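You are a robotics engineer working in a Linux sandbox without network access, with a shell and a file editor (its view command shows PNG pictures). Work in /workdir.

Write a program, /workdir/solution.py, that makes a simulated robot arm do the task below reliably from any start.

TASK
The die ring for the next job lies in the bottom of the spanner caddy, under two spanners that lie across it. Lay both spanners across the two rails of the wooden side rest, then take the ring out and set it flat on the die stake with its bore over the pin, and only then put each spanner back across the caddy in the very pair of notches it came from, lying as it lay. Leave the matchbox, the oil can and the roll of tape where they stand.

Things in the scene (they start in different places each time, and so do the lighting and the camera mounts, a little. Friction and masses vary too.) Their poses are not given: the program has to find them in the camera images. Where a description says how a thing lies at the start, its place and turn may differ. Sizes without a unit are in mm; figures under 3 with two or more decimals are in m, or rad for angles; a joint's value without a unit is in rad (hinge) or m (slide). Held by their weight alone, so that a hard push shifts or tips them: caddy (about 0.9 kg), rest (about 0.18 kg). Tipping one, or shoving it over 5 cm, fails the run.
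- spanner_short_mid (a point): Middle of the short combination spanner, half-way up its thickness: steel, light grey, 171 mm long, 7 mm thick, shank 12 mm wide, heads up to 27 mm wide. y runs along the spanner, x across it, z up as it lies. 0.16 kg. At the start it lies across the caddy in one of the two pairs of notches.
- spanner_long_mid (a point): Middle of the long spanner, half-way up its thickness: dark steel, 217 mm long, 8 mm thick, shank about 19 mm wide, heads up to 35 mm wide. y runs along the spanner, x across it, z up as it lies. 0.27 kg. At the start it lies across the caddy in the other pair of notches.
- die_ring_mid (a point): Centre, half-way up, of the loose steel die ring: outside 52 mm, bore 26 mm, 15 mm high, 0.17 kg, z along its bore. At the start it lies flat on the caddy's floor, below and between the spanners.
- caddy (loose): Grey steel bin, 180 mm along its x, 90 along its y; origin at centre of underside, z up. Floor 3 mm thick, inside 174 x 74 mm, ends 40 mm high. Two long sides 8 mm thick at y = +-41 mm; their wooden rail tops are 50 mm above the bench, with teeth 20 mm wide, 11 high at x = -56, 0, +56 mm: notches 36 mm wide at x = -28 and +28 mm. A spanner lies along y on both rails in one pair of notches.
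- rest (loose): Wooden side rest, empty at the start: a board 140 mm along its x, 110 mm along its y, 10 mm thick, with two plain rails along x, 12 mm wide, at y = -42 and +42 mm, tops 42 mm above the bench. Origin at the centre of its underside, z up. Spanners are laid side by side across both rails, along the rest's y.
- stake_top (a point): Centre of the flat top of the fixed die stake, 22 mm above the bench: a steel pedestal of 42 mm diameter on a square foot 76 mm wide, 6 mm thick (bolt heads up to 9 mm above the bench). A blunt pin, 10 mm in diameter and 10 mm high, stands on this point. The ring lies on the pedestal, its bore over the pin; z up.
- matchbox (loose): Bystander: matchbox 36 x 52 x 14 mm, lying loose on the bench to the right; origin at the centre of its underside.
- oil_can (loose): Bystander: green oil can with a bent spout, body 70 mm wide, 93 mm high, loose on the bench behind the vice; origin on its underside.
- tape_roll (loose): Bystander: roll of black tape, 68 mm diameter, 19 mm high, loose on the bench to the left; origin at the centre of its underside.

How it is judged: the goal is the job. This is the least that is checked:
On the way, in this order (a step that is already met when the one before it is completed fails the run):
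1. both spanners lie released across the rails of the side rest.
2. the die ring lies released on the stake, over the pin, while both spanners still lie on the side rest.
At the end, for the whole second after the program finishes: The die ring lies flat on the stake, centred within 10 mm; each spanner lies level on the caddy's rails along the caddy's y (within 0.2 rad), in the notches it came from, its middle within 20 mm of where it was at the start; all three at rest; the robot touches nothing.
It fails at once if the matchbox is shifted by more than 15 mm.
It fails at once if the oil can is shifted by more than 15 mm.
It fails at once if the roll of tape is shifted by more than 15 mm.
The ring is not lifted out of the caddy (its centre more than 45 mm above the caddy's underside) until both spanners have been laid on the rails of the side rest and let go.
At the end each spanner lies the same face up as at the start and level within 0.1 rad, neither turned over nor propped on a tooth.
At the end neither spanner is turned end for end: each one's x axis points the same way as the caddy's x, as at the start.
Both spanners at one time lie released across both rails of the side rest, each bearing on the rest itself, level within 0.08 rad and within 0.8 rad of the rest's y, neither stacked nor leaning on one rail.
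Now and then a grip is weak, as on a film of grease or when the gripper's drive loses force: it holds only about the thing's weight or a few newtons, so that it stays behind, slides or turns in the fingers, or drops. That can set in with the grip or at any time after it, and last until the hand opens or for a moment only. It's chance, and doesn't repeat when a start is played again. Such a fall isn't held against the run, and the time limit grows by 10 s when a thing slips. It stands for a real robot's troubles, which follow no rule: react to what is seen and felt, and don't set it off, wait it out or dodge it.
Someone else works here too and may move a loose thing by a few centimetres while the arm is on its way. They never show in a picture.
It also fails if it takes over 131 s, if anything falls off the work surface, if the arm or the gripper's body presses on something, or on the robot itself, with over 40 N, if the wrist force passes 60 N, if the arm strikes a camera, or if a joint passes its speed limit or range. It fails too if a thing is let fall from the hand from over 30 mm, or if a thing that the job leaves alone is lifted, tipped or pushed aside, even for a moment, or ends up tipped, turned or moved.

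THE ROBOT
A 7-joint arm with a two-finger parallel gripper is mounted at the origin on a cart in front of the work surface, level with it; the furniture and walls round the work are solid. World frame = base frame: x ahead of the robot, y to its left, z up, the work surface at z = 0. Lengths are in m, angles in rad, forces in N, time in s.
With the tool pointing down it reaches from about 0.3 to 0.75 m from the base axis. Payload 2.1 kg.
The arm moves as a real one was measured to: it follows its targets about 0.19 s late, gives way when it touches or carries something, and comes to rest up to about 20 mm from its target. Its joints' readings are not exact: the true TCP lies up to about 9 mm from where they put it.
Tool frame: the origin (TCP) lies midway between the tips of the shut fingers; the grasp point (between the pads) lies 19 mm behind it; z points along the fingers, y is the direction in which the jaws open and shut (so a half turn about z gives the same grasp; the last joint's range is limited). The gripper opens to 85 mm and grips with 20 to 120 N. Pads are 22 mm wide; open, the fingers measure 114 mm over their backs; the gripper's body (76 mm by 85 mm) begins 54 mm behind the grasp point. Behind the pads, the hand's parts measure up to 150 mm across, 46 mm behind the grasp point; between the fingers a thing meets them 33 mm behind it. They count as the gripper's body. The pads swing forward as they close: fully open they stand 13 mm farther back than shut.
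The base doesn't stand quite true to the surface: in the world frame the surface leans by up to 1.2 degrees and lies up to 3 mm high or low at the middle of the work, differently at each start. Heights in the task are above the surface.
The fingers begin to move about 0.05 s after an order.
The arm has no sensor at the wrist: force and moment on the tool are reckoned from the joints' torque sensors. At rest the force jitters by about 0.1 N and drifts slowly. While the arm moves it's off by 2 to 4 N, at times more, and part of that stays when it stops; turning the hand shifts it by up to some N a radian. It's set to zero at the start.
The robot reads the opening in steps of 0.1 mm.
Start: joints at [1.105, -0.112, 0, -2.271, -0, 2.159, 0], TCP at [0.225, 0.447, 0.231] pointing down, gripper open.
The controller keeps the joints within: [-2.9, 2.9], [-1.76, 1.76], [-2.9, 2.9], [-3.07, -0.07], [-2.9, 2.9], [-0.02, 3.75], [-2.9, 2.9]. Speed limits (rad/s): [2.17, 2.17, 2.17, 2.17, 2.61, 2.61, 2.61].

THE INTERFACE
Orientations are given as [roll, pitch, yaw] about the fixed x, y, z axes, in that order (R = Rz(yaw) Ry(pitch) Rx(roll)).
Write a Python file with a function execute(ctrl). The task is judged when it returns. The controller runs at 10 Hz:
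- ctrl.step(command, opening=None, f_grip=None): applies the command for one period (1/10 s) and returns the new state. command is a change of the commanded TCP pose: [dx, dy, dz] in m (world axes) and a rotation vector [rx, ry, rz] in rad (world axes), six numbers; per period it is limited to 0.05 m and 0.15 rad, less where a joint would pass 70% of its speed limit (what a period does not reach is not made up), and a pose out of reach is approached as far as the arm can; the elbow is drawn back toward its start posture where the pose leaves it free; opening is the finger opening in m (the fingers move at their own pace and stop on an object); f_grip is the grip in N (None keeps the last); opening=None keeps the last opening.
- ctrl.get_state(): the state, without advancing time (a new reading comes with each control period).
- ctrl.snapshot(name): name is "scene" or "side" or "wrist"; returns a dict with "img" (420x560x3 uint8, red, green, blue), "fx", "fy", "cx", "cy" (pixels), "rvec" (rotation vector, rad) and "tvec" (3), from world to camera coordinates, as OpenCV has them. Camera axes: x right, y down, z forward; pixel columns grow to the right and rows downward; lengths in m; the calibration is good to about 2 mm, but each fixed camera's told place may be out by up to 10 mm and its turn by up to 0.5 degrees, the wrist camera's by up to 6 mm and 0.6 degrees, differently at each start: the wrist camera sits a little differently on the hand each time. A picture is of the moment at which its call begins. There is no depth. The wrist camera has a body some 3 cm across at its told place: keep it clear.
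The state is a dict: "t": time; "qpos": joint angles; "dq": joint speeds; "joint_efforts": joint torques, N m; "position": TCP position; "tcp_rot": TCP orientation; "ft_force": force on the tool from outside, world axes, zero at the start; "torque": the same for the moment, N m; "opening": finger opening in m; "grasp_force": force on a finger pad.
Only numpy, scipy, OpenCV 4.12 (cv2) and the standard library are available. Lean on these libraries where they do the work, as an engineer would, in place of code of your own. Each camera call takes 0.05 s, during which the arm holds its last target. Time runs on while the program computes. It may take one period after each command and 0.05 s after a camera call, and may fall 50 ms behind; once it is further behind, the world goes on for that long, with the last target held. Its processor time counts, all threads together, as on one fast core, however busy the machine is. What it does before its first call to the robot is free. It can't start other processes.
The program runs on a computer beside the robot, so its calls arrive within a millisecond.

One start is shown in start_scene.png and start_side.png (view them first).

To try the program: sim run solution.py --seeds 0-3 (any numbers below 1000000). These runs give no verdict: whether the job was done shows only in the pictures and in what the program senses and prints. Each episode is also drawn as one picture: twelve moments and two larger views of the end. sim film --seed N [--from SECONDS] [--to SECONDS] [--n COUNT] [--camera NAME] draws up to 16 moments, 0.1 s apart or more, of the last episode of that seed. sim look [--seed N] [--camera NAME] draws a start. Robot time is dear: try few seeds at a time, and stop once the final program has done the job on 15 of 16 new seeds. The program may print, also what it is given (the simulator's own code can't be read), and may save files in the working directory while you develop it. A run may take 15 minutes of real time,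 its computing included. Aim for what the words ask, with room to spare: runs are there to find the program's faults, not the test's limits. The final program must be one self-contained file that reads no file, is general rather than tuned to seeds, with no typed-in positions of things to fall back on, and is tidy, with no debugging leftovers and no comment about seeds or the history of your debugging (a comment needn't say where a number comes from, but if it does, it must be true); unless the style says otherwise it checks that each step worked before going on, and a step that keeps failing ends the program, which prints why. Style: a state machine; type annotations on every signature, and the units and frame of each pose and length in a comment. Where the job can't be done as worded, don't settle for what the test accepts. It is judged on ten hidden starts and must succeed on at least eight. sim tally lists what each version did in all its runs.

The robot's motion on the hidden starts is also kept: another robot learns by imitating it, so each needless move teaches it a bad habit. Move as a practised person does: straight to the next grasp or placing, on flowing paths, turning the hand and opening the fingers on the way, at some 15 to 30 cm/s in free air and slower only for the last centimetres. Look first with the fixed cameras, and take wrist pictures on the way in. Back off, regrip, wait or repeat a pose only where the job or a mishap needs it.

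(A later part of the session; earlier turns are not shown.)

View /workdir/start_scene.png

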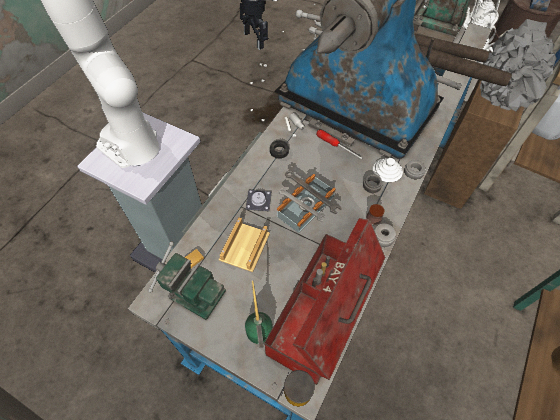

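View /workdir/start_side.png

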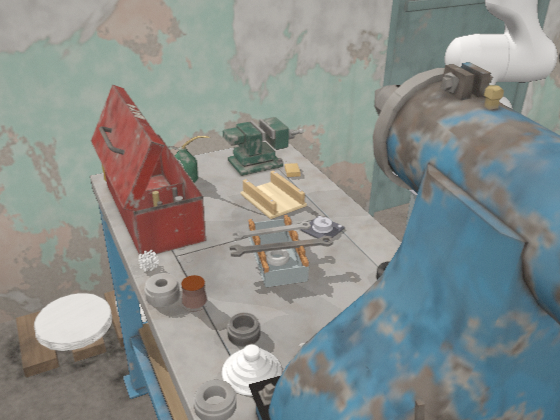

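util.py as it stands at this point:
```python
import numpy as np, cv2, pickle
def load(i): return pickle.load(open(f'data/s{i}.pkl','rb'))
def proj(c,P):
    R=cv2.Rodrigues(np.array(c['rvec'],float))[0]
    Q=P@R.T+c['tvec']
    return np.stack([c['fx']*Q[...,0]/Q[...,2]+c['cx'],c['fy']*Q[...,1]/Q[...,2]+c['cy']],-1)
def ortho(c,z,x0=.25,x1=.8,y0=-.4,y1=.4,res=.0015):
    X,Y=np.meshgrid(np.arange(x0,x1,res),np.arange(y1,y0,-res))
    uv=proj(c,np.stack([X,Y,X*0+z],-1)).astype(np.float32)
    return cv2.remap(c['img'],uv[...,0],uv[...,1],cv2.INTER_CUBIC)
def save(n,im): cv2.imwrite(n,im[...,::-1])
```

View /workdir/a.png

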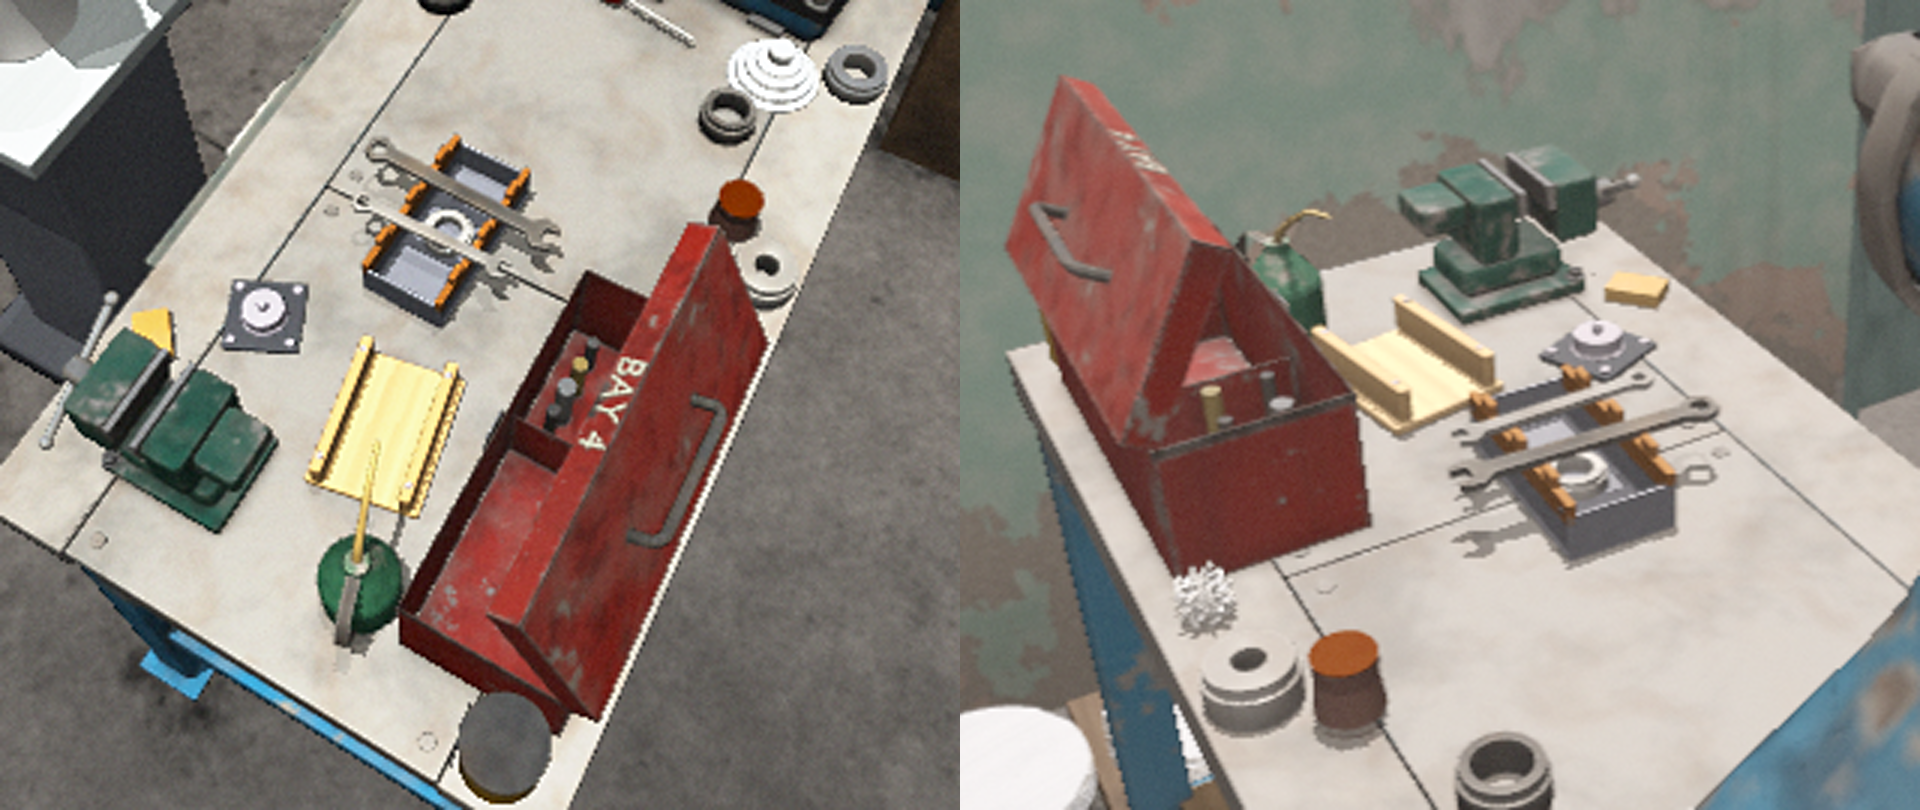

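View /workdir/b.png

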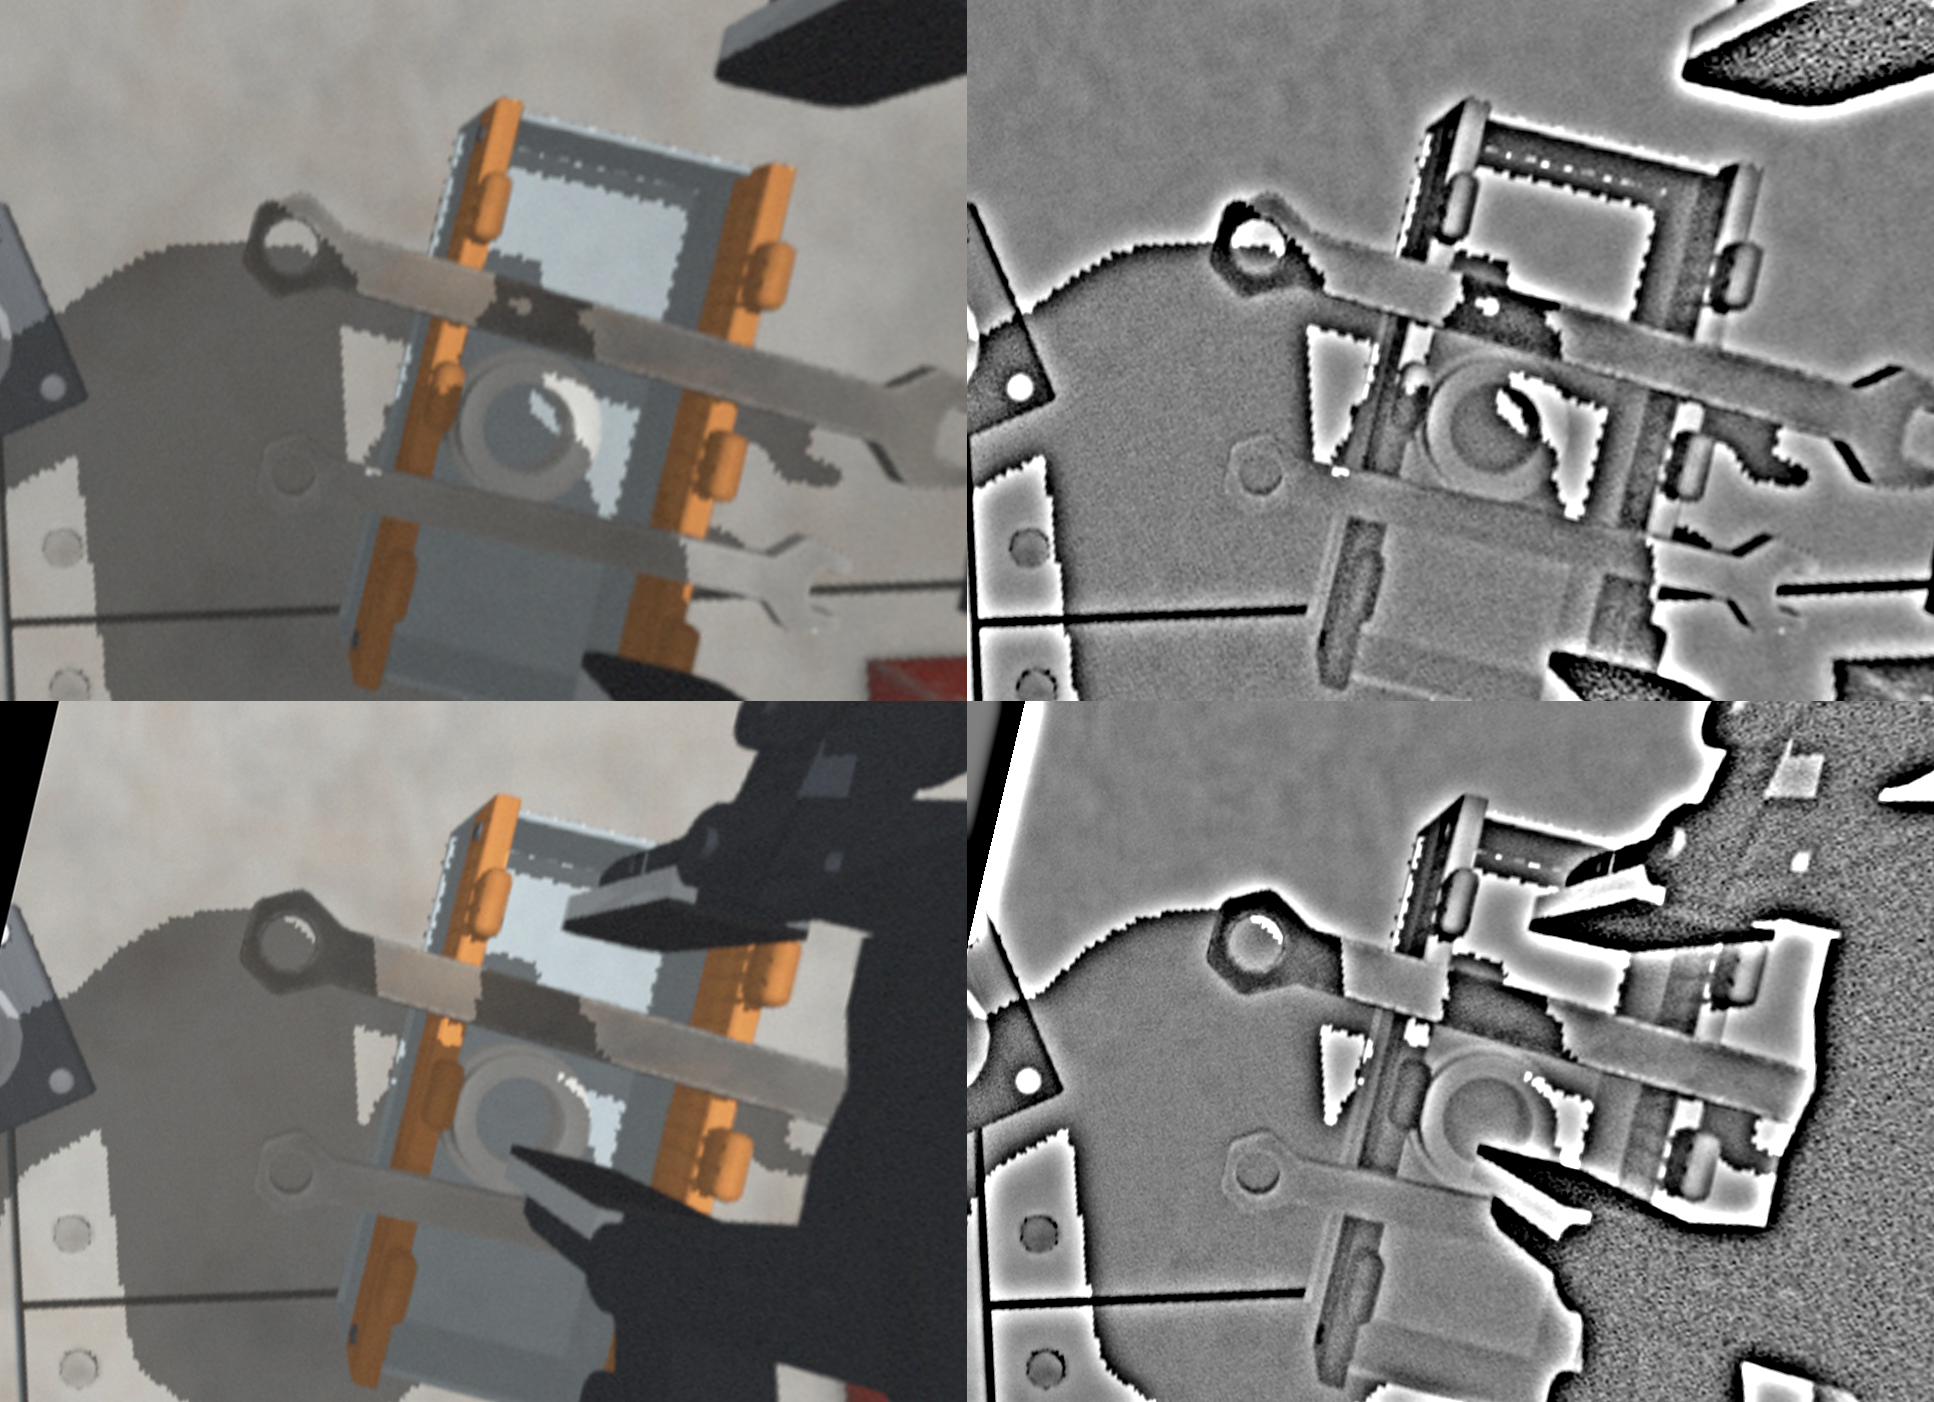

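```bash
cd /workdir; cat >> util.py <<'E'
def ray(c,uv):
    R=cv2.Rodrigues(np.array(c['rvec'],float))[0]; C=-R.T@c['tvec']
    d=R.T@np.array([(uv[0]-c['cx'])/c['fx'],(uv[1]-c['cy'])/c['fy'],1]); return C,d/np.linalg.norm(d)
def tri(*rs):
    A=sum(np.eye(3)-np.outer(d,d) for C,d in rs); b=sum((np.eye(3)-np.outer(d,d))@C for C,d in rs)
    p=np.linalg.solve(A,b); return p,[np.linalg.norm(np.cross(p-C,d)) for C,d in rs][0]
np.set_printoptions(precision=4,suppress=True,linewidth=200)
E
python3 -c "
from util import *
d=load(5)
for n,a,b in [('box',(587,270),(1355,398)),('tip',(377,445),(1330,215)),('base',(357,565),(1275,238)),('lid',(690,225),(1228,247)),('lid2',(490,617),(1062,78)),('vice',(205,370),(1480,165)),('stake',(262,305),(1597,327)),('cup',(741,199),(1343,652))]:
  print(n,*tri(ray(d['scene'],(130+a[0]/3,150+a[1]/3)),ray(d['side'],(60+(b[0]-960)/3,70+b[1]/3))))
for n in ('scene','side'):
  ims=[ortho(load(i)[n],.11,.3,.85,-.5,.2,res=.002) for i in (0,2,3,5,6,10)]
  save(n+'.png',np.hstack(ims))
save('a.png',np.vstack([cv2.imread(n+'.png')[...,::-1] for n in ('scene','side')]))
"
```

View /workdir/a.png

```text
box [ 0.7424 -0.0524  0.1106] 0.0005206385481876772
tip [ 0.6662 -0.2953  0.1305] 0.0017938513574265846
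base [ 0.6926 -0.3744  0.0801] 0.001905169728788448
lid [ 0.8162 -0.0559  0.2512] 0.0012062297327265152
lid2 [ 0.829  -0.4017  0.2516] 0.008031219487366362
vice [ 0.5141 -0.3128  0.1352] 0.0037738318978291635
stake [ 0.4704 -0.1906  0.0173] 5.742921636800631e-05
cup [0.8314 0.1319 0.05  ] 0.0008484360825505989
```

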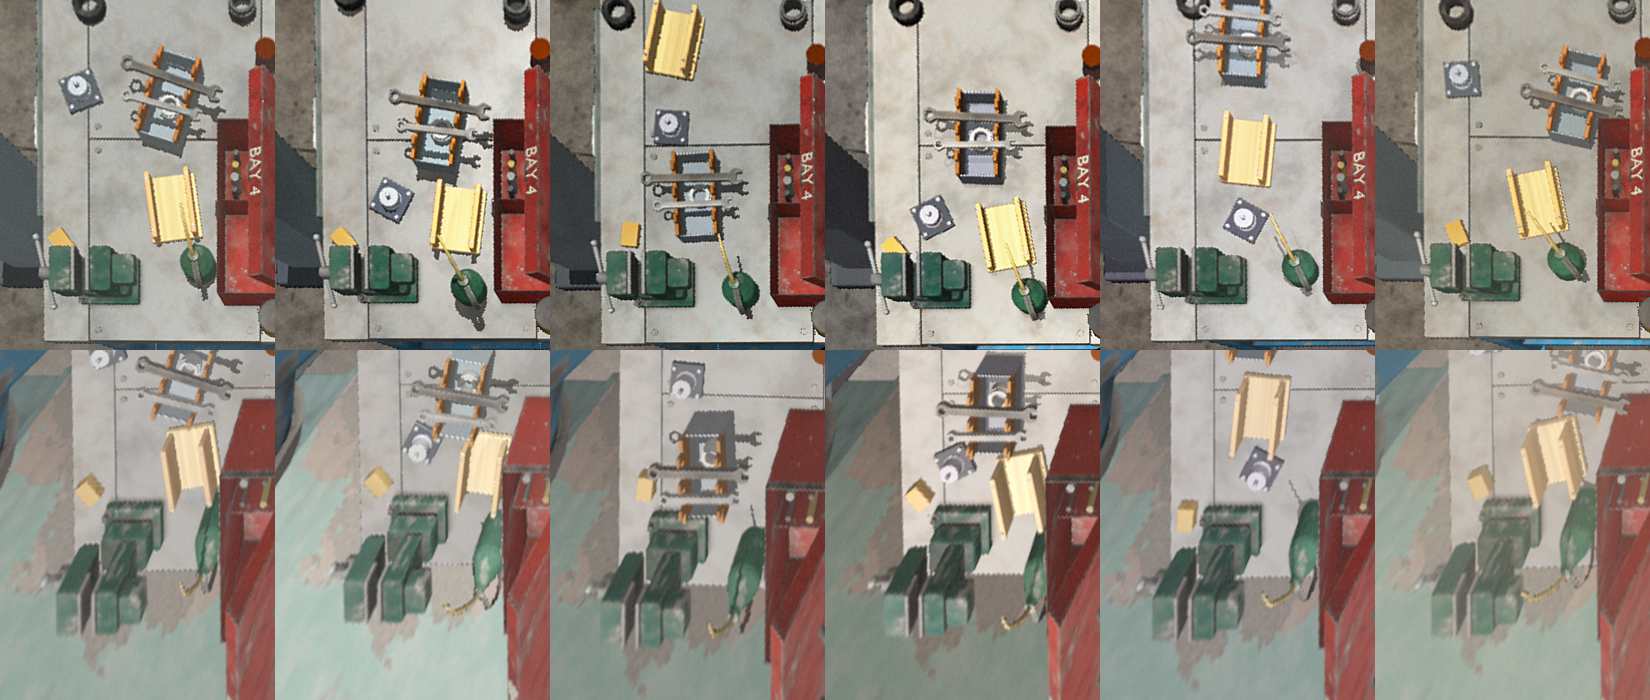

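```bash
cd /workdir; cat > t1.py <<'E'
from util import *
from scipy.spatial.transform import Rotation as Ro
log,pics=pickle.load(open('data/p2.pkl','rb'))
st=[p for p in pics if p['tag']=='still']
Rm=Ro.from_euler('xyz',[-.2714,.001,-1.571]).as_matrix(); Cm=np.array([-.06697,.00066,-.14123])
def pj(c,P):
    Q=(np.array(P)-Cm)@Rm; return np.stack([c['fx']*Q[:,0]/Q[:,2]+c['cx'],c['fy']*Q[:,1]/Q[:,2]+c['cy']],-1)
# mean start image
A=np.array([load(i)['wrist']['img'] for i in range(16)]); c=load(0)['wrist']
out=[]
for i in (0,1,5):
  im=(255*(A[i]/255.)**.5).astype(np.uint8); S=6
  im=cv2.resize(im[245:385,130:445],None,fx=S,fy=S,interpolation=cv2.INTER_CUBIC)
  for s in (-1,1):
    h=.0427*s
    for poly in ([[-.011,h,-.013],[.011,h,-.013],[.011,h,-.0505],[-.011,h,-.0505]],[[-.011,h,-.013],[-.011,h+s*.0075,-.013],[-.011,h+s*.0075,-.0505],[-.011,h,-.0505]]):
      uv=(pj(c,poly)-[130,245]+.5)*S-.5
      cv2.polylines(im,[np.int32(uv)],True,(255,0,0),1)
  out.append(im)
save('a.png',np.vstack(out[:2]))
E
python3 t1.py
```

View /workdir/a.png

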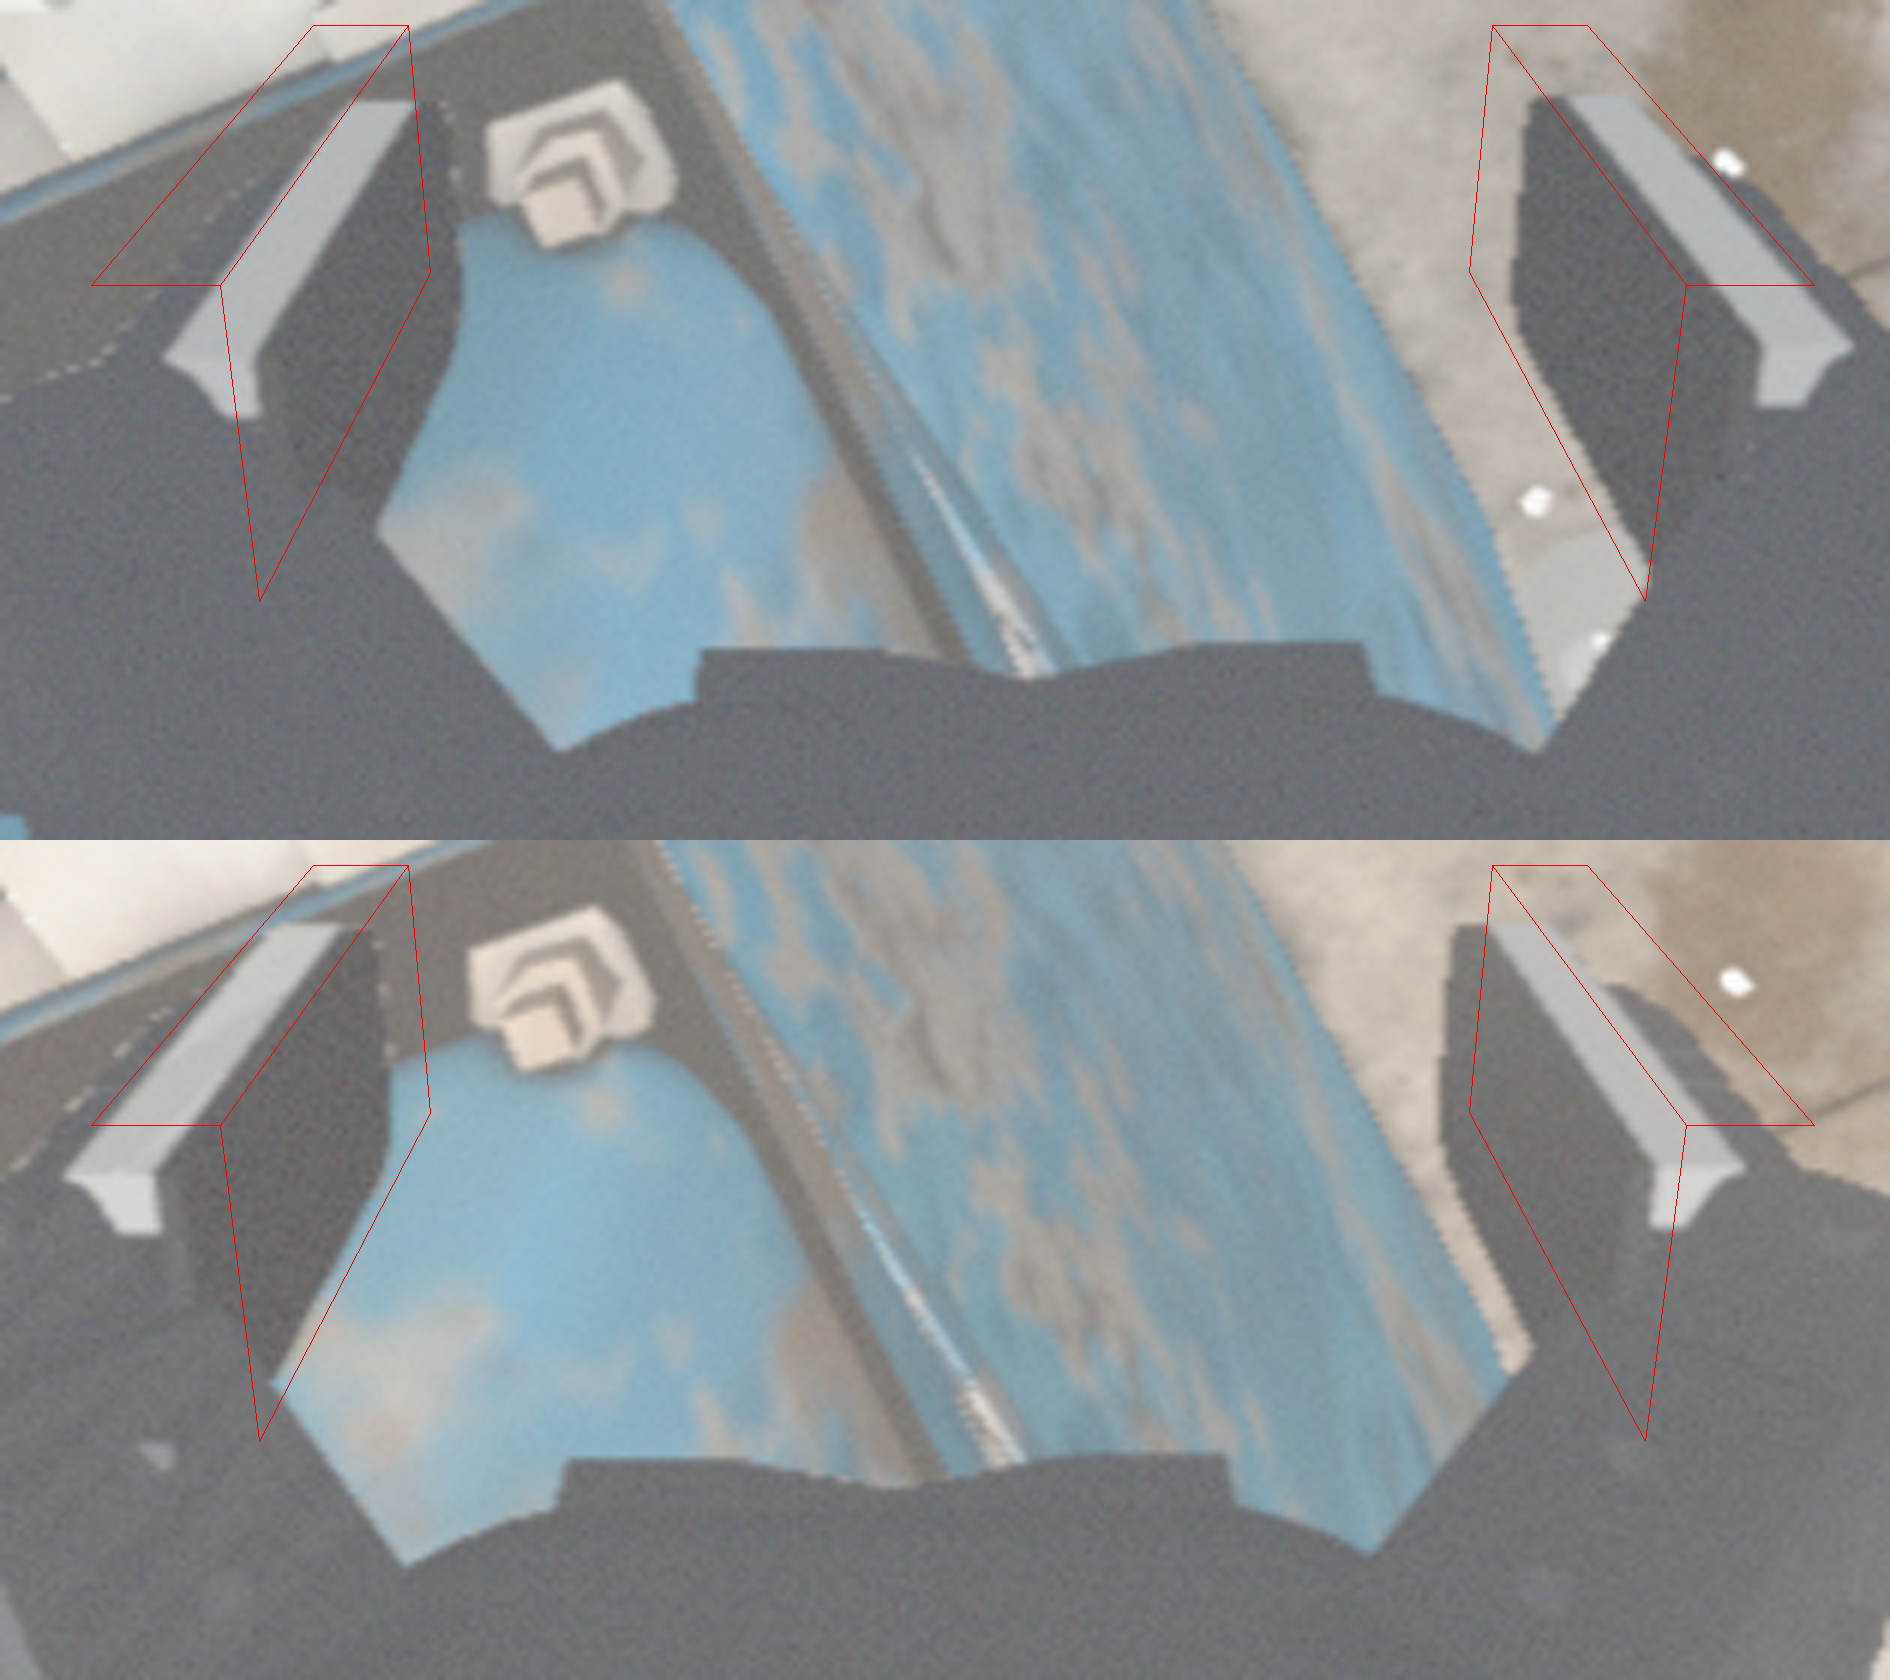

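```bash
cd /workdir; cat > p1_vision.py <<'E'
from __future__ import annotations

from dataclasses import dataclass, field
from enum import Enum, auto
from typing import Any, Callable, Iterable, Sequence

import cv2
import numpy as np
from numpy.lib.stride_tricks import sliding_window_view
from scipy.spatial import cKDTree
from scipy.spatial.transform import Rotation

Array = np.ndarray

cv2.setNumThreads(1)


# ------------------------------------------------------------------ geometry

@dataclass(frozen=True)
class Pose:
    """A frame given in a parent frame: rotation matrix R and origin p in m."""
    R: Array
    p: Array

    def __matmul__(self, other: Pose) -> Pose:
        return Pose(self.R @ other.R, self.R @ other.p + self.p)

    def inv(self) -> Pose:
        return Pose(self.R.T, -self.R.T @ self.p)

    def apply(self, points: Array) -> Array:
        """Points (m) in this frame -> points (m) in the parent frame."""
        return points @ self.R.T + self.p

    def shifted(self, by: Sequence[float]) -> Pose:
        """The same pose moved by a vector in m, parent frame."""
        return Pose(self.R, self.p + np.asarray(by))

    @property
    def yaw(self) -> float:
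        """Heading of the x axis about the parent's z, rad."""
        return float(np.arctan2(self.R[1, 0], self.R[0, 0]))

    @property
    def tilt(self) -> float:
        """Angle between the z axis and the parent's z, rad."""
        return float(np.arccos(np.clip(self.R[2, 2], -1.0, 1.0)))


def turn(rotvec: Sequence[float]) -> Array:
    """Rotation vector (rad) -> rotation matrix."""
    return cv2.Rodrigues(np.asarray(rotvec, float))[0]


def rotvec_of(R: Array) -> Array:
    """Rotation matrix -> rotation vector (rad)."""
    return Rotation.from_matrix(R).as_rotvec()


def flat(x: float, y: float, z: float, yaw: float = 0.0) -> Pose:
    """A level pose at x, y, z (m) with the given yaw (rad), in the parent frame."""
    return Pose(turn([0.0, 0.0, yaw]), np.array([x, y, z], float))


def wrap(angle: float) -> float:
    """An angle in rad, brought into [-pi, pi)."""
    return (angle + np.pi) % (2 * np.pi) - np.pi


def rectangle(x: float, y: float, half_x: float, half_y: float) -> Array:
    """Anticlockwise corners of a rectangle from its centre and half sizes, m."""
    return np.array([[-1, -1], [1, -1], [1, 1], [-1, 1]]) * [half_x, half_y] + [x, y]


def circle(x: float, y: float, radius: float, count: int = 32) -> Array:
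    """Anticlockwise polygon on a circle from its centre and radius, m."""
    angle = np.linspace(0, 2 * np.pi, count, endpoint=False)
    return np.stack([x + radius * np.cos(angle), y + radius * np.sin(angle)], 1)


def at_height(points: Array, z: float) -> Array:
    """Planar points (m) raised to the height z (m) of their frame."""
    return np.column_stack([points, np.full(len(points), z)])


def along_edges(polygon: Array, spacing: float, closed: bool = True) -> tuple[Array, Array]:
    """Points about `spacing` (m) apart on a polygon's sides, and the unit tangents there."""
    points, tangents = [], []
    for a, b in zip(polygon, np.roll(polygon, -1, 0) if closed else polygon[1:]):
        length = np.linalg.norm(b - a)
        count = max(1, round(length / spacing))
        points.append(a + np.outer((np.arange(count) + 0.5) / count, b - a))
        tangents.append(np.tile((b - a) / length, (count, 1)))
    return np.vstack(points), np.vstack(tangents)


# -------------------------------------------------------------------- vision

class Cue(Enum):
    """What marks a shape's outline in a picture."""
    WARM = auto()    # redder inside than outside (wood); shadows do not change this
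    COOL = auto()    # bluer inside than outside
    EDGE = auto()    # any step in colour or brightness (bare steel)


@dataclass(frozen=True)
class Prism:
    """A polygon drawn out from z0 to z1; m, in its shape's frame. Holes run clockwise."""
    polygon: Array
    z0: float
    z1: float

    def corners(self) -> Array:
        return np.vstack([at_height(self.polygon, self.z0), at_height(self.polygon, self.z1)])


class Shape:
    """The outline of a thing made of prisms, sampled for matching against pictures."""

    def __init__(self, prisms: list[Prism], cue: Cue, spacing: float) -> None:
        self.prisms, self.cue = prisms, cue
        sampled = [along_edges(prism.polygon, spacing) for prism in prisms]
        # Samples on the upper and lower rims, m, shape's frame.
        self.upper = np.vstack([at_height(s[0], prism.z1) for s, prism in zip(sampled, prisms)])
        self.lower = np.vstack([at_height(s[0], prism.z0) for s, prism in zip(sampled, prisms)])
        self.tangents = at_height(np.vstack([s[1] for s in sampled]), 0.0)
        self.outward = np.cross(self.tangents, [0.0, 0.0, 1.0])

    def outline(self, pose: Pose, view: View) -> tuple[Array, Array]:
        """Points (m) and tangents, shape's frame, of the edges seen with the shape at `pose` (world)."""
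        facing = np.sum((pose.inv().apply(view.pose.p) - self.upper) * self.outward, 1) > 0
        points = np.where(facing[:, None], self.lower, self.upper)
        if self.cue is Cue.EDGE:
            return (np.vstack([points, self.upper[facing]]),
                    np.vstack([self.tangents, self.tangents[facing]]))
        own = view.silhouette(pose.apply(prism.corners()) for prism in self.prisms)
        pixels, normals = view.project_edges(pose, points, self.tangents)
        free = sample(own, pixels + 1.5 * normals, cv2.INTER_NEAREST) == 0
        return points[free], self.tangents[free]


def sample(image: Array, pixels: Array, how: int = cv2.INTER_LINEAR) -> Array:
    """Values of an image at pixel coordinates of shape (n, 2) or (n, m, 2); 0 outside it."""
    grid = np.atleast_3d(pixels.reshape(len(pixels), -1, 2)).astype(np.float32)
    return cv2.remap(image, grid, None, how).reshape(pixels.shape[:-1] + image.shape[2:])


class View:
    """One picture with its camera's pose (world frame, m) and the channels used for matching."""
    NOISE = np.array([0.0012, 0.005], np.float32)   # slope per pixel that counts as an edge, by channel

    def __init__(self, shot: dict[str, Any], correction: Pose = flat(0, 0, 0)) -> None:
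        """`correction` is the true camera frame within the told one."""
        self.told = Pose(turn(shot["rvec"]), np.asarray(shot["tvec"], float)).inv()
        self.pose = self.told @ correction
        self.focal = np.array([shot["fx"], shot["fy"]])
        self.centre = np.array([shot["cx"], shot["cy"]])
        self.rgb = cv2.GaussianBlur(shot["img"].astype(np.float32), (0, 0), 0.7)
        red, green, blue = cv2.split(self.rgb)
        total = red + green + blue + 20.0
        self.channels = cv2.merge([(red - blue) / total, np.sqrt(total / 100.0)])   # warmth, brightness
        self.clear = np.ones(red.shape, np.uint8)   # 0 where something hides the scene

    def project(self, points: Array) -> Array:
        """World points (m) -> pixels."""
        local = (points - self.pose.p) @ self.pose.R
        return local[..., :2] / np.maximum(local[..., 2:], 0.01) * self.focal + self.centre

    def on_plane(self, pixels: Array, z: float) -> Array:
        """Pixels -> world x, y (m) where their rays meet the height z (m)."""
        rays = at_height((pixels - self.centre) / self.focal, 1.0) @ self.pose.R.T
        return self.pose.p[:2] + rays[:, :2] * (z - self.pose.p[2]) / rays[:, 2:]

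    def project_edges(self, pose: Pose, points: Array, tangents: Array) -> tuple[Array, Array]:
        """Pixels and outward unit normals of edge points (m) of a shape at `pose` (world)."""
        pixels = self.project(pose.apply(points))
        along = self.project(pose.apply(points + 1e-4 * tangents)) - pixels
        along /= np.linalg.norm(along, axis=1, keepdims=True)
        return pixels, np.stack([-along[:, 1], along[:, 0]], 1)

    def silhouette(self, solids: Iterable[Array]) -> Array:
        """Mask of convex solids, each given by its corners (world frame, m)."""
        mask = np.zeros_like(self.clear)
        for corners in solids:
            pixels = np.clip(self.project(corners), -2000, 2000)
            cv2.fillConvexPoly(mask, cv2.convexHull(np.int32(np.round(pixels * 8))), 1, shift=3)
        return mask

    def behind(self, solids: Iterable[Array]) -> View:
        """This view without the pixels that convex solids (world frame, m) hide."""
        view = copy.copy(self)
        hidden = cv2.dilate(self.silhouette(solids), np.ones((5, 5), np.uint8))
        view.clear = self.clear & (1 - hidden)
        return view


@dataclass(frozen=True)
class Match:
    """A fitted pose (world frame, m) and the share of the outline that was found there."""
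    pose: Pose
    across_x: float   # share found of the visible edges that fix the shape's x
    across_y: float   # the same for its y
    seen: float       # share of the outline that was in view

    @property
    def score(self) -> float:
        return min(self.across_x, self.across_y)


def find_edges(view: View, pixels: Array, normals: Array, cue: Cue, reach: int) -> tuple[Array, Array, Array]:
    """Look `reach` pixels to each side of each point: the edge's offset, whether found, whether in view."""
    steps = np.arange(-reach - 2, reach + 3)
    line = pixels[:, None] + steps[None, :, None] * normals[:, None]
    along = (normals[:, ::-1] * [1, -1])[:, None]
    profile = sum(sample(view.channels, line + k * along) for k in (-1.5, 0, 1.5)) / 3
    slope = (profile[:, 2:] - profile[:, :-2]) / (2 * View.NOISE)
    if cue is Cue.EDGE:
        strength, least = np.linalg.norm(slope, axis=2), 1.6
    elif cue is Cue.WARM:
        strength, least = -slope[..., 0], 10.0
    else:
        strength, least = slope[..., 0], 3.0
    before, here, after = strength[:, :-2], strength[:, 1:-1], strength[:, 2:]
    peak = (here >= before) & (here > after) & (here > least)
    merit = peak * np.sqrt(np.abs(here)) * np.exp(-0.5 * (steps[2:-2] / (0.7 * reach)) ** 2)
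    rows, best = np.arange(len(pixels)), merit.argmax(1)
    a, b, c = before[rows, best], here[rows, best], after[rows, best]
    offset = best - reach + np.clip(0.5 * (a - c) / np.minimum(a - 2 * b + c, -1e-6), -0.5, 0.5)
    visible = sample(view.clear, line[:, reach - 1:reach + 6], cv2.INTER_NEAREST).all(1)
    return offset, peak.any(1) & visible, visible


def fit_edges(view: View, points: Array, tangents: Array, cue: Cue, guess: Pose, slack: Array,
              reaches: Sequence[int] = (6, 4, 3)) -> Match:
    """Robust Gauss-Newton fit of edge points (m, shape's frame) to the picture.

    `slack` is how far the pose may stray from `guess`: x, y, z in m and three turns in rad, shape's frame.
    """
    def pose_of(change: Array) -> Pose:
        return guess @ Pose(turn(change[3:]), change[:3])

    change = np.zeros(6)
    for reach in reaches:
        pixels, normals = view.project_edges(pose_of(change), points, tangents)
        offset, found, visible = find_edges(view, pixels, normals, cue, reach)
        moved = [view.project(pose_of(change + 1e-5 * axis).apply(points)) for axis in np.eye(6)]
        jacobian = np.sum((np.array(moved) - pixels) * normals, 2).T / 1e-5
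        step = np.zeros(6)
        for scale in (0.7 * reach, 0.4 * reach, 0.25 * reach, 0.25 * reach):
            weight = 0.5 * found / (1 + ((offset - jacobian @ step) / scale) ** 2) ** 2
            step = np.linalg.solve(jacobian.T * weight @ jacobian + np.diag(slack ** -2.0),
                                   jacobian.T * weight @ offset - change / slack ** 2)
        change = change + step
    hit = found & (np.abs(offset - jacobian @ step) < 1.2)
    shares = [np.sum(hit * w) / (np.sum(visible * w) + 1.0) for w in (tangents[:, 1] ** 2, tangents[:, 0] ** 2)]
    return Match(pose_of(change), shares[0], shares[1], float(visible.mean()))


def fit(view: View, shape: Shape, guess: Pose, slack: Array) -> Match:
    """Refine the pose (world frame) of a shape that lies within a few pixels of `guess`."""
    return fit_edges(view, *shape.outline(guess, view), shape.cue, guess, slack)


def edge_field(channels: Array, cue: Cue, blur: float) -> Array:
    """Edge direction in each cell as a complex number up to 1 in size; its angle is doubled for Cue.EDGE."""
    smooth = cv2.GaussianBlur(channels, (0, 0), 0.7) / View.NOISE
    slope = (cv2.Sobel(smooth, -1, 1, 0) + 1j * cv2.Sobel(smooth, -1, 0, 1)) / 8
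    if cue is Cue.EDGE:
        raw, knee = np.sum(slope ** 2, 2), 4.0
    elif cue is Cue.WARM:
        raw, knee = -slope[..., 0], 15.0
    else:
        raw, knee = slope[..., 0], 4.0
    raw = raw / (np.abs(raw) + knee)
    return cv2.GaussianBlur(raw.real, (0, 0), blur) + 1j * cv2.GaussianBlur(raw.imag, (0, 0), blur)


def correlate(edges: Array, cells: Array, normals: Array, cue: Cue, reach: Array) -> Array:
    """How well edge points (cells, normals) agree with an edge field, for each shift within +-reach cells."""
    direction = (normals[:, 0] - 1j * normals[:, 1]) ** (2 if cue is Cue.EDGE else 1)
    # Scarce edge directions count for more, so that a long shape is also pinned along its length.
    weight = 1 / np.sqrt(np.sum(np.abs(normals @ normals.T) ** 8, 1))
    windows = sliding_window_view(edges, tuple(2 * reach[::-1] + 1))
    corner = np.clip(np.round(cells).astype(int) - reach, 0, np.array(windows.shape[1::-1]) - 1)
    factor = (direction * weight / weight.sum()).astype(np.complex64)
    return np.tensordot(factor, windows[corner[:, 1], corner[:, 0]], 1).real


def search(view: View, shape: Shape, guess: Pose, reach: Sequence[float], turns: Iterable[float],
           cell: float) -> list[tuple[float, Pose]]:
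    """The best place of a shape for each turn (rad, about world z), best first, with scores.

    The picture is rectified into cells of `cell` m and scanned `reach` m (world x, y) around `guess`.
    """
    z = guess.apply(shape.upper)[:, 2].mean()
    shifts = np.ceil(np.asarray(reach) / cell).astype(int)
    half = shifts + int((np.linalg.norm(shape.upper[:, :2], axis=1).max() + 0.015) / cell)
    origin = guess.p[:2] - half * cell
    x, y = np.meshgrid(*(origin[k] + cell * np.arange(2 * half[k] + 1) for k in (0, 1)))
    pixels = view.project(np.stack([x, y, np.full_like(x, z)], 2))
    clear = cv2.erode(sample(view.clear, pixels, cv2.INTER_NEAREST), np.ones((5, 5), np.uint8))
    edges = (edge_field(sample(view.channels, pixels), shape.cue, 0.7) * clear).astype(np.complex64)
    found = []
    for angle in turns:
        pose = Pose(turn([0, 0, angle]) @ guess.R, guess.p)
        points, tangents = shape.outline(pose, view)
        cells = (view.on_plane(view.project(pose.apply(points)), z) - origin) / cell
        normals = np.cross(tangents @ pose.R.T, [0.0, 0.0, 1.0])[:, :2]
        _, score, _, where = cv2.minMaxLoc(correlate(edges, cells, normals, shape.cue, shifts))
        found.append((score, pose.shifted([*((where - shifts) * cell), 0.0])))
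    return sorted(found, key=lambda entry: -entry[0])


# -------------------------------------------------------- shapes (m, own frames)

CADDY_RAIL, CADDY_TOOTH, REST_RAIL = 0.050, 0.061, 0.042   # heights above the bench
CADDY_FLOOR, STAKE_TOP, PIN_TOP, RING_HEIGHT, RING_WIDTH = 0.003, 0.022, 0.032, 0.015, 0.052

CADDY = Shape([Prism(rectangle(0, y, 0.090, 0.004), 0.036, CADDY_RAIL) for y in (-0.041, 0.041)]
              + [Prism(rectangle(x, y, 0.010, 0.004), CADDY_RAIL, CADDY_TOOTH - 0.001)
                 for x in (-0.056, 0, 0.056) for y in (-0.041, 0.041)], Cue.WARM, 0.004)
REST = Shape([Prism(rectangle(0, 0, 0.070, 0.055), 0.0, 0.010)]
             + [Prism(rectangle(0, y, 0.070, 0.006), 0.010, REST_RAIL) for y in (-0.042, 0.042)],
             Cue.WARM, 0.005)
STAKE = Shape([Prism(rectangle(0, 0, 0.038, 0.038), 0.0, 0.006)], Cue.COOL, 0.004)   # origin on the bench
RING = Shape([Prism(circle(0, 0, RING_WIDTH / 2, 48), -RING_HEIGHT / 2, RING_HEIGHT / 2),
              Prism(circle(0, 0, 0.013, 24)[::-1], -RING_HEIGHT / 2, RING_HEIGHT / 2)], Cue.EDGE, 0.004)
E
sed -i 's/^from dataclasses/import copy\nfrom dataclasses/' p1_vision.py
cat > t2.py <<'E'
from util import *
from p1_vision import *
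import time
def draw(im,view,shape,pose,S,off=(0,0),col=(255,0,0)):
    P,T=shape.outline(pose,view)
    for u in view.project(pose.apply(P)): cv2.circle(im,tuple(np.int32((u-off+.5)*S-.5)),1,col,-1)
if __name__=='__main__':
  out=[]
  for i in range(16):
    d=load(i); t=time.process_time(); v=View(d['scene']); r=[]
    im=cv2.resize(d['scene']['img'][130:310,200:380],None,fx=2.5,fy=2.5)
    for sh,turns,yaw in ((CADDY,np.arange(-.6,.61,.1),-np.pi/2),(REST,np.arange(-.6,.61,.1),-np.pi/2),(STAKE,np.arange(0,1.57,.13),0)):
        f=search(v,sh,flat(.55,0,0,yaw),(.2,.32),turns,.003)
        m=fit(v,sh,f[0][1],np.array([.005,.005,1e-4,1e-4,1e-4,.1]))
        r.append('%.2f/%.2f %.3f %.3f %.2f'%(f[0][0],m.score,*m.pose.p[:2],m.pose.yaw-yaw))
        draw(im,v,sh,m.pose,2.5,(200,130))
        v=v.behind([m.pose.apply(Prism(rectangle(0,0,*np.abs(sh.upper[:,:2]).max(0)),0,.05).corners())])
    print(i,' | '.join(r),'%.2f'%(time.process_time()-t)); out.append(im)
  save('a.png',np.vstack([np.hstack(out[j*4:j*4+4]) for j in range(4)]))
E
OMP_NUM_THREADS=1 python3 t2.py
```

View /workdir/a.png

```text
0 0.60/0.93 0.620 0.055 -0.29 | 0.59/0.98 0.621 -0.172 0.13 | 0.65/0.97 0.414 0.091 0.37 0.63
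1 0.65/0.89 0.602 -0.053 0.27 | 0.59/0.97 0.542 0.192 -0.06 | 0.74/0.97 0.429 -0.048 1.40 0.57
2 0.57/0.87 0.609 0.000 -0.15 | 0.52/0.95 0.644 -0.197 -0.12 | 0.70/0.97 0.495 -0.152 1.08 0.54
3 0.56/0.55 0.571 -0.158 0.06 | 0.65/0.97 0.516 0.189 -0.19 | 0.50/0.96 0.508 0.005 -0.06 0.50
4 0.55/0.87 0.599 0.065 -0.25 | 0.58/0.93 0.566 -0.149 -0.20 | 0.63/0.97 0.391 0.163 1.49 0.42
5 0.63/0.75 0.586 -0.028 -0.02 | 0.55/0.98 0.637 -0.237 0.19 | 0.65/0.97 0.472 -0.193 0.42 0.45
6 0.58/0.75 0.562 0.186 -0.07 | 0.61/0.98 0.562 -0.054 -0.10 | 0.61/0.97 0.556 -0.203 1.08 0.42
7 0.57/0.80 0.596 -0.040 -0.16 | 0.62/0.98 0.574 0.237 0.19 | 0.67/0.97 0.421 -0.162 1.32 0.41
8 0.63/0.73 0.565 -0.049 0.17 | 0.59/0.90 0.671 0.115 0.25 | 0.63/0.74 0.438 -0.088 1.07 0.41
9 0.60/0.50 0.583 0.110 0.18 | 0.52/0.95 0.598 -0.178 -0.08 | 0.61/0.74 0.450 -0.090 1.30 0.41
10 0.60/0.85 0.690 0.057 -0.21 | 0.61/0.98 0.598 -0.163 0.20 | 0.64/0.97 0.428 0.113 0.08 0.40
11 0.65/0.94 0.563 0.037 -0.28 | 0.61/0.94 0.605 -0.180 -0.23 | 0.68/0.90 0.390 -0.174 0.17 0.42
12 0.63/0.73 0.580 -0.052 -0.19 | 0.61/0.97 0.555 0.218 -0.23 | 0.67/0.97 0.407 -0.156 1.19 0.47
13 0.67/0.70 0.577 -0.053 0.20 | 0.63/0.98 0.660 0.182 -0.09 | 0.69/0.97 0.518 0.162 1.57 0.49
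14 0.62/0.75 0.519 -0.038 0.22 | 0.62/0.98 0.684 0.142 0.13 | 0.44/0.68 0.750 0.065 1.59 0.51
15 0.64/0.73 0.558 -0.141 -0.01 | 0.62/0.98 0.677 0.120 0.07 | 0.66/0.97 0.477 0.140 0.48 0.47
```

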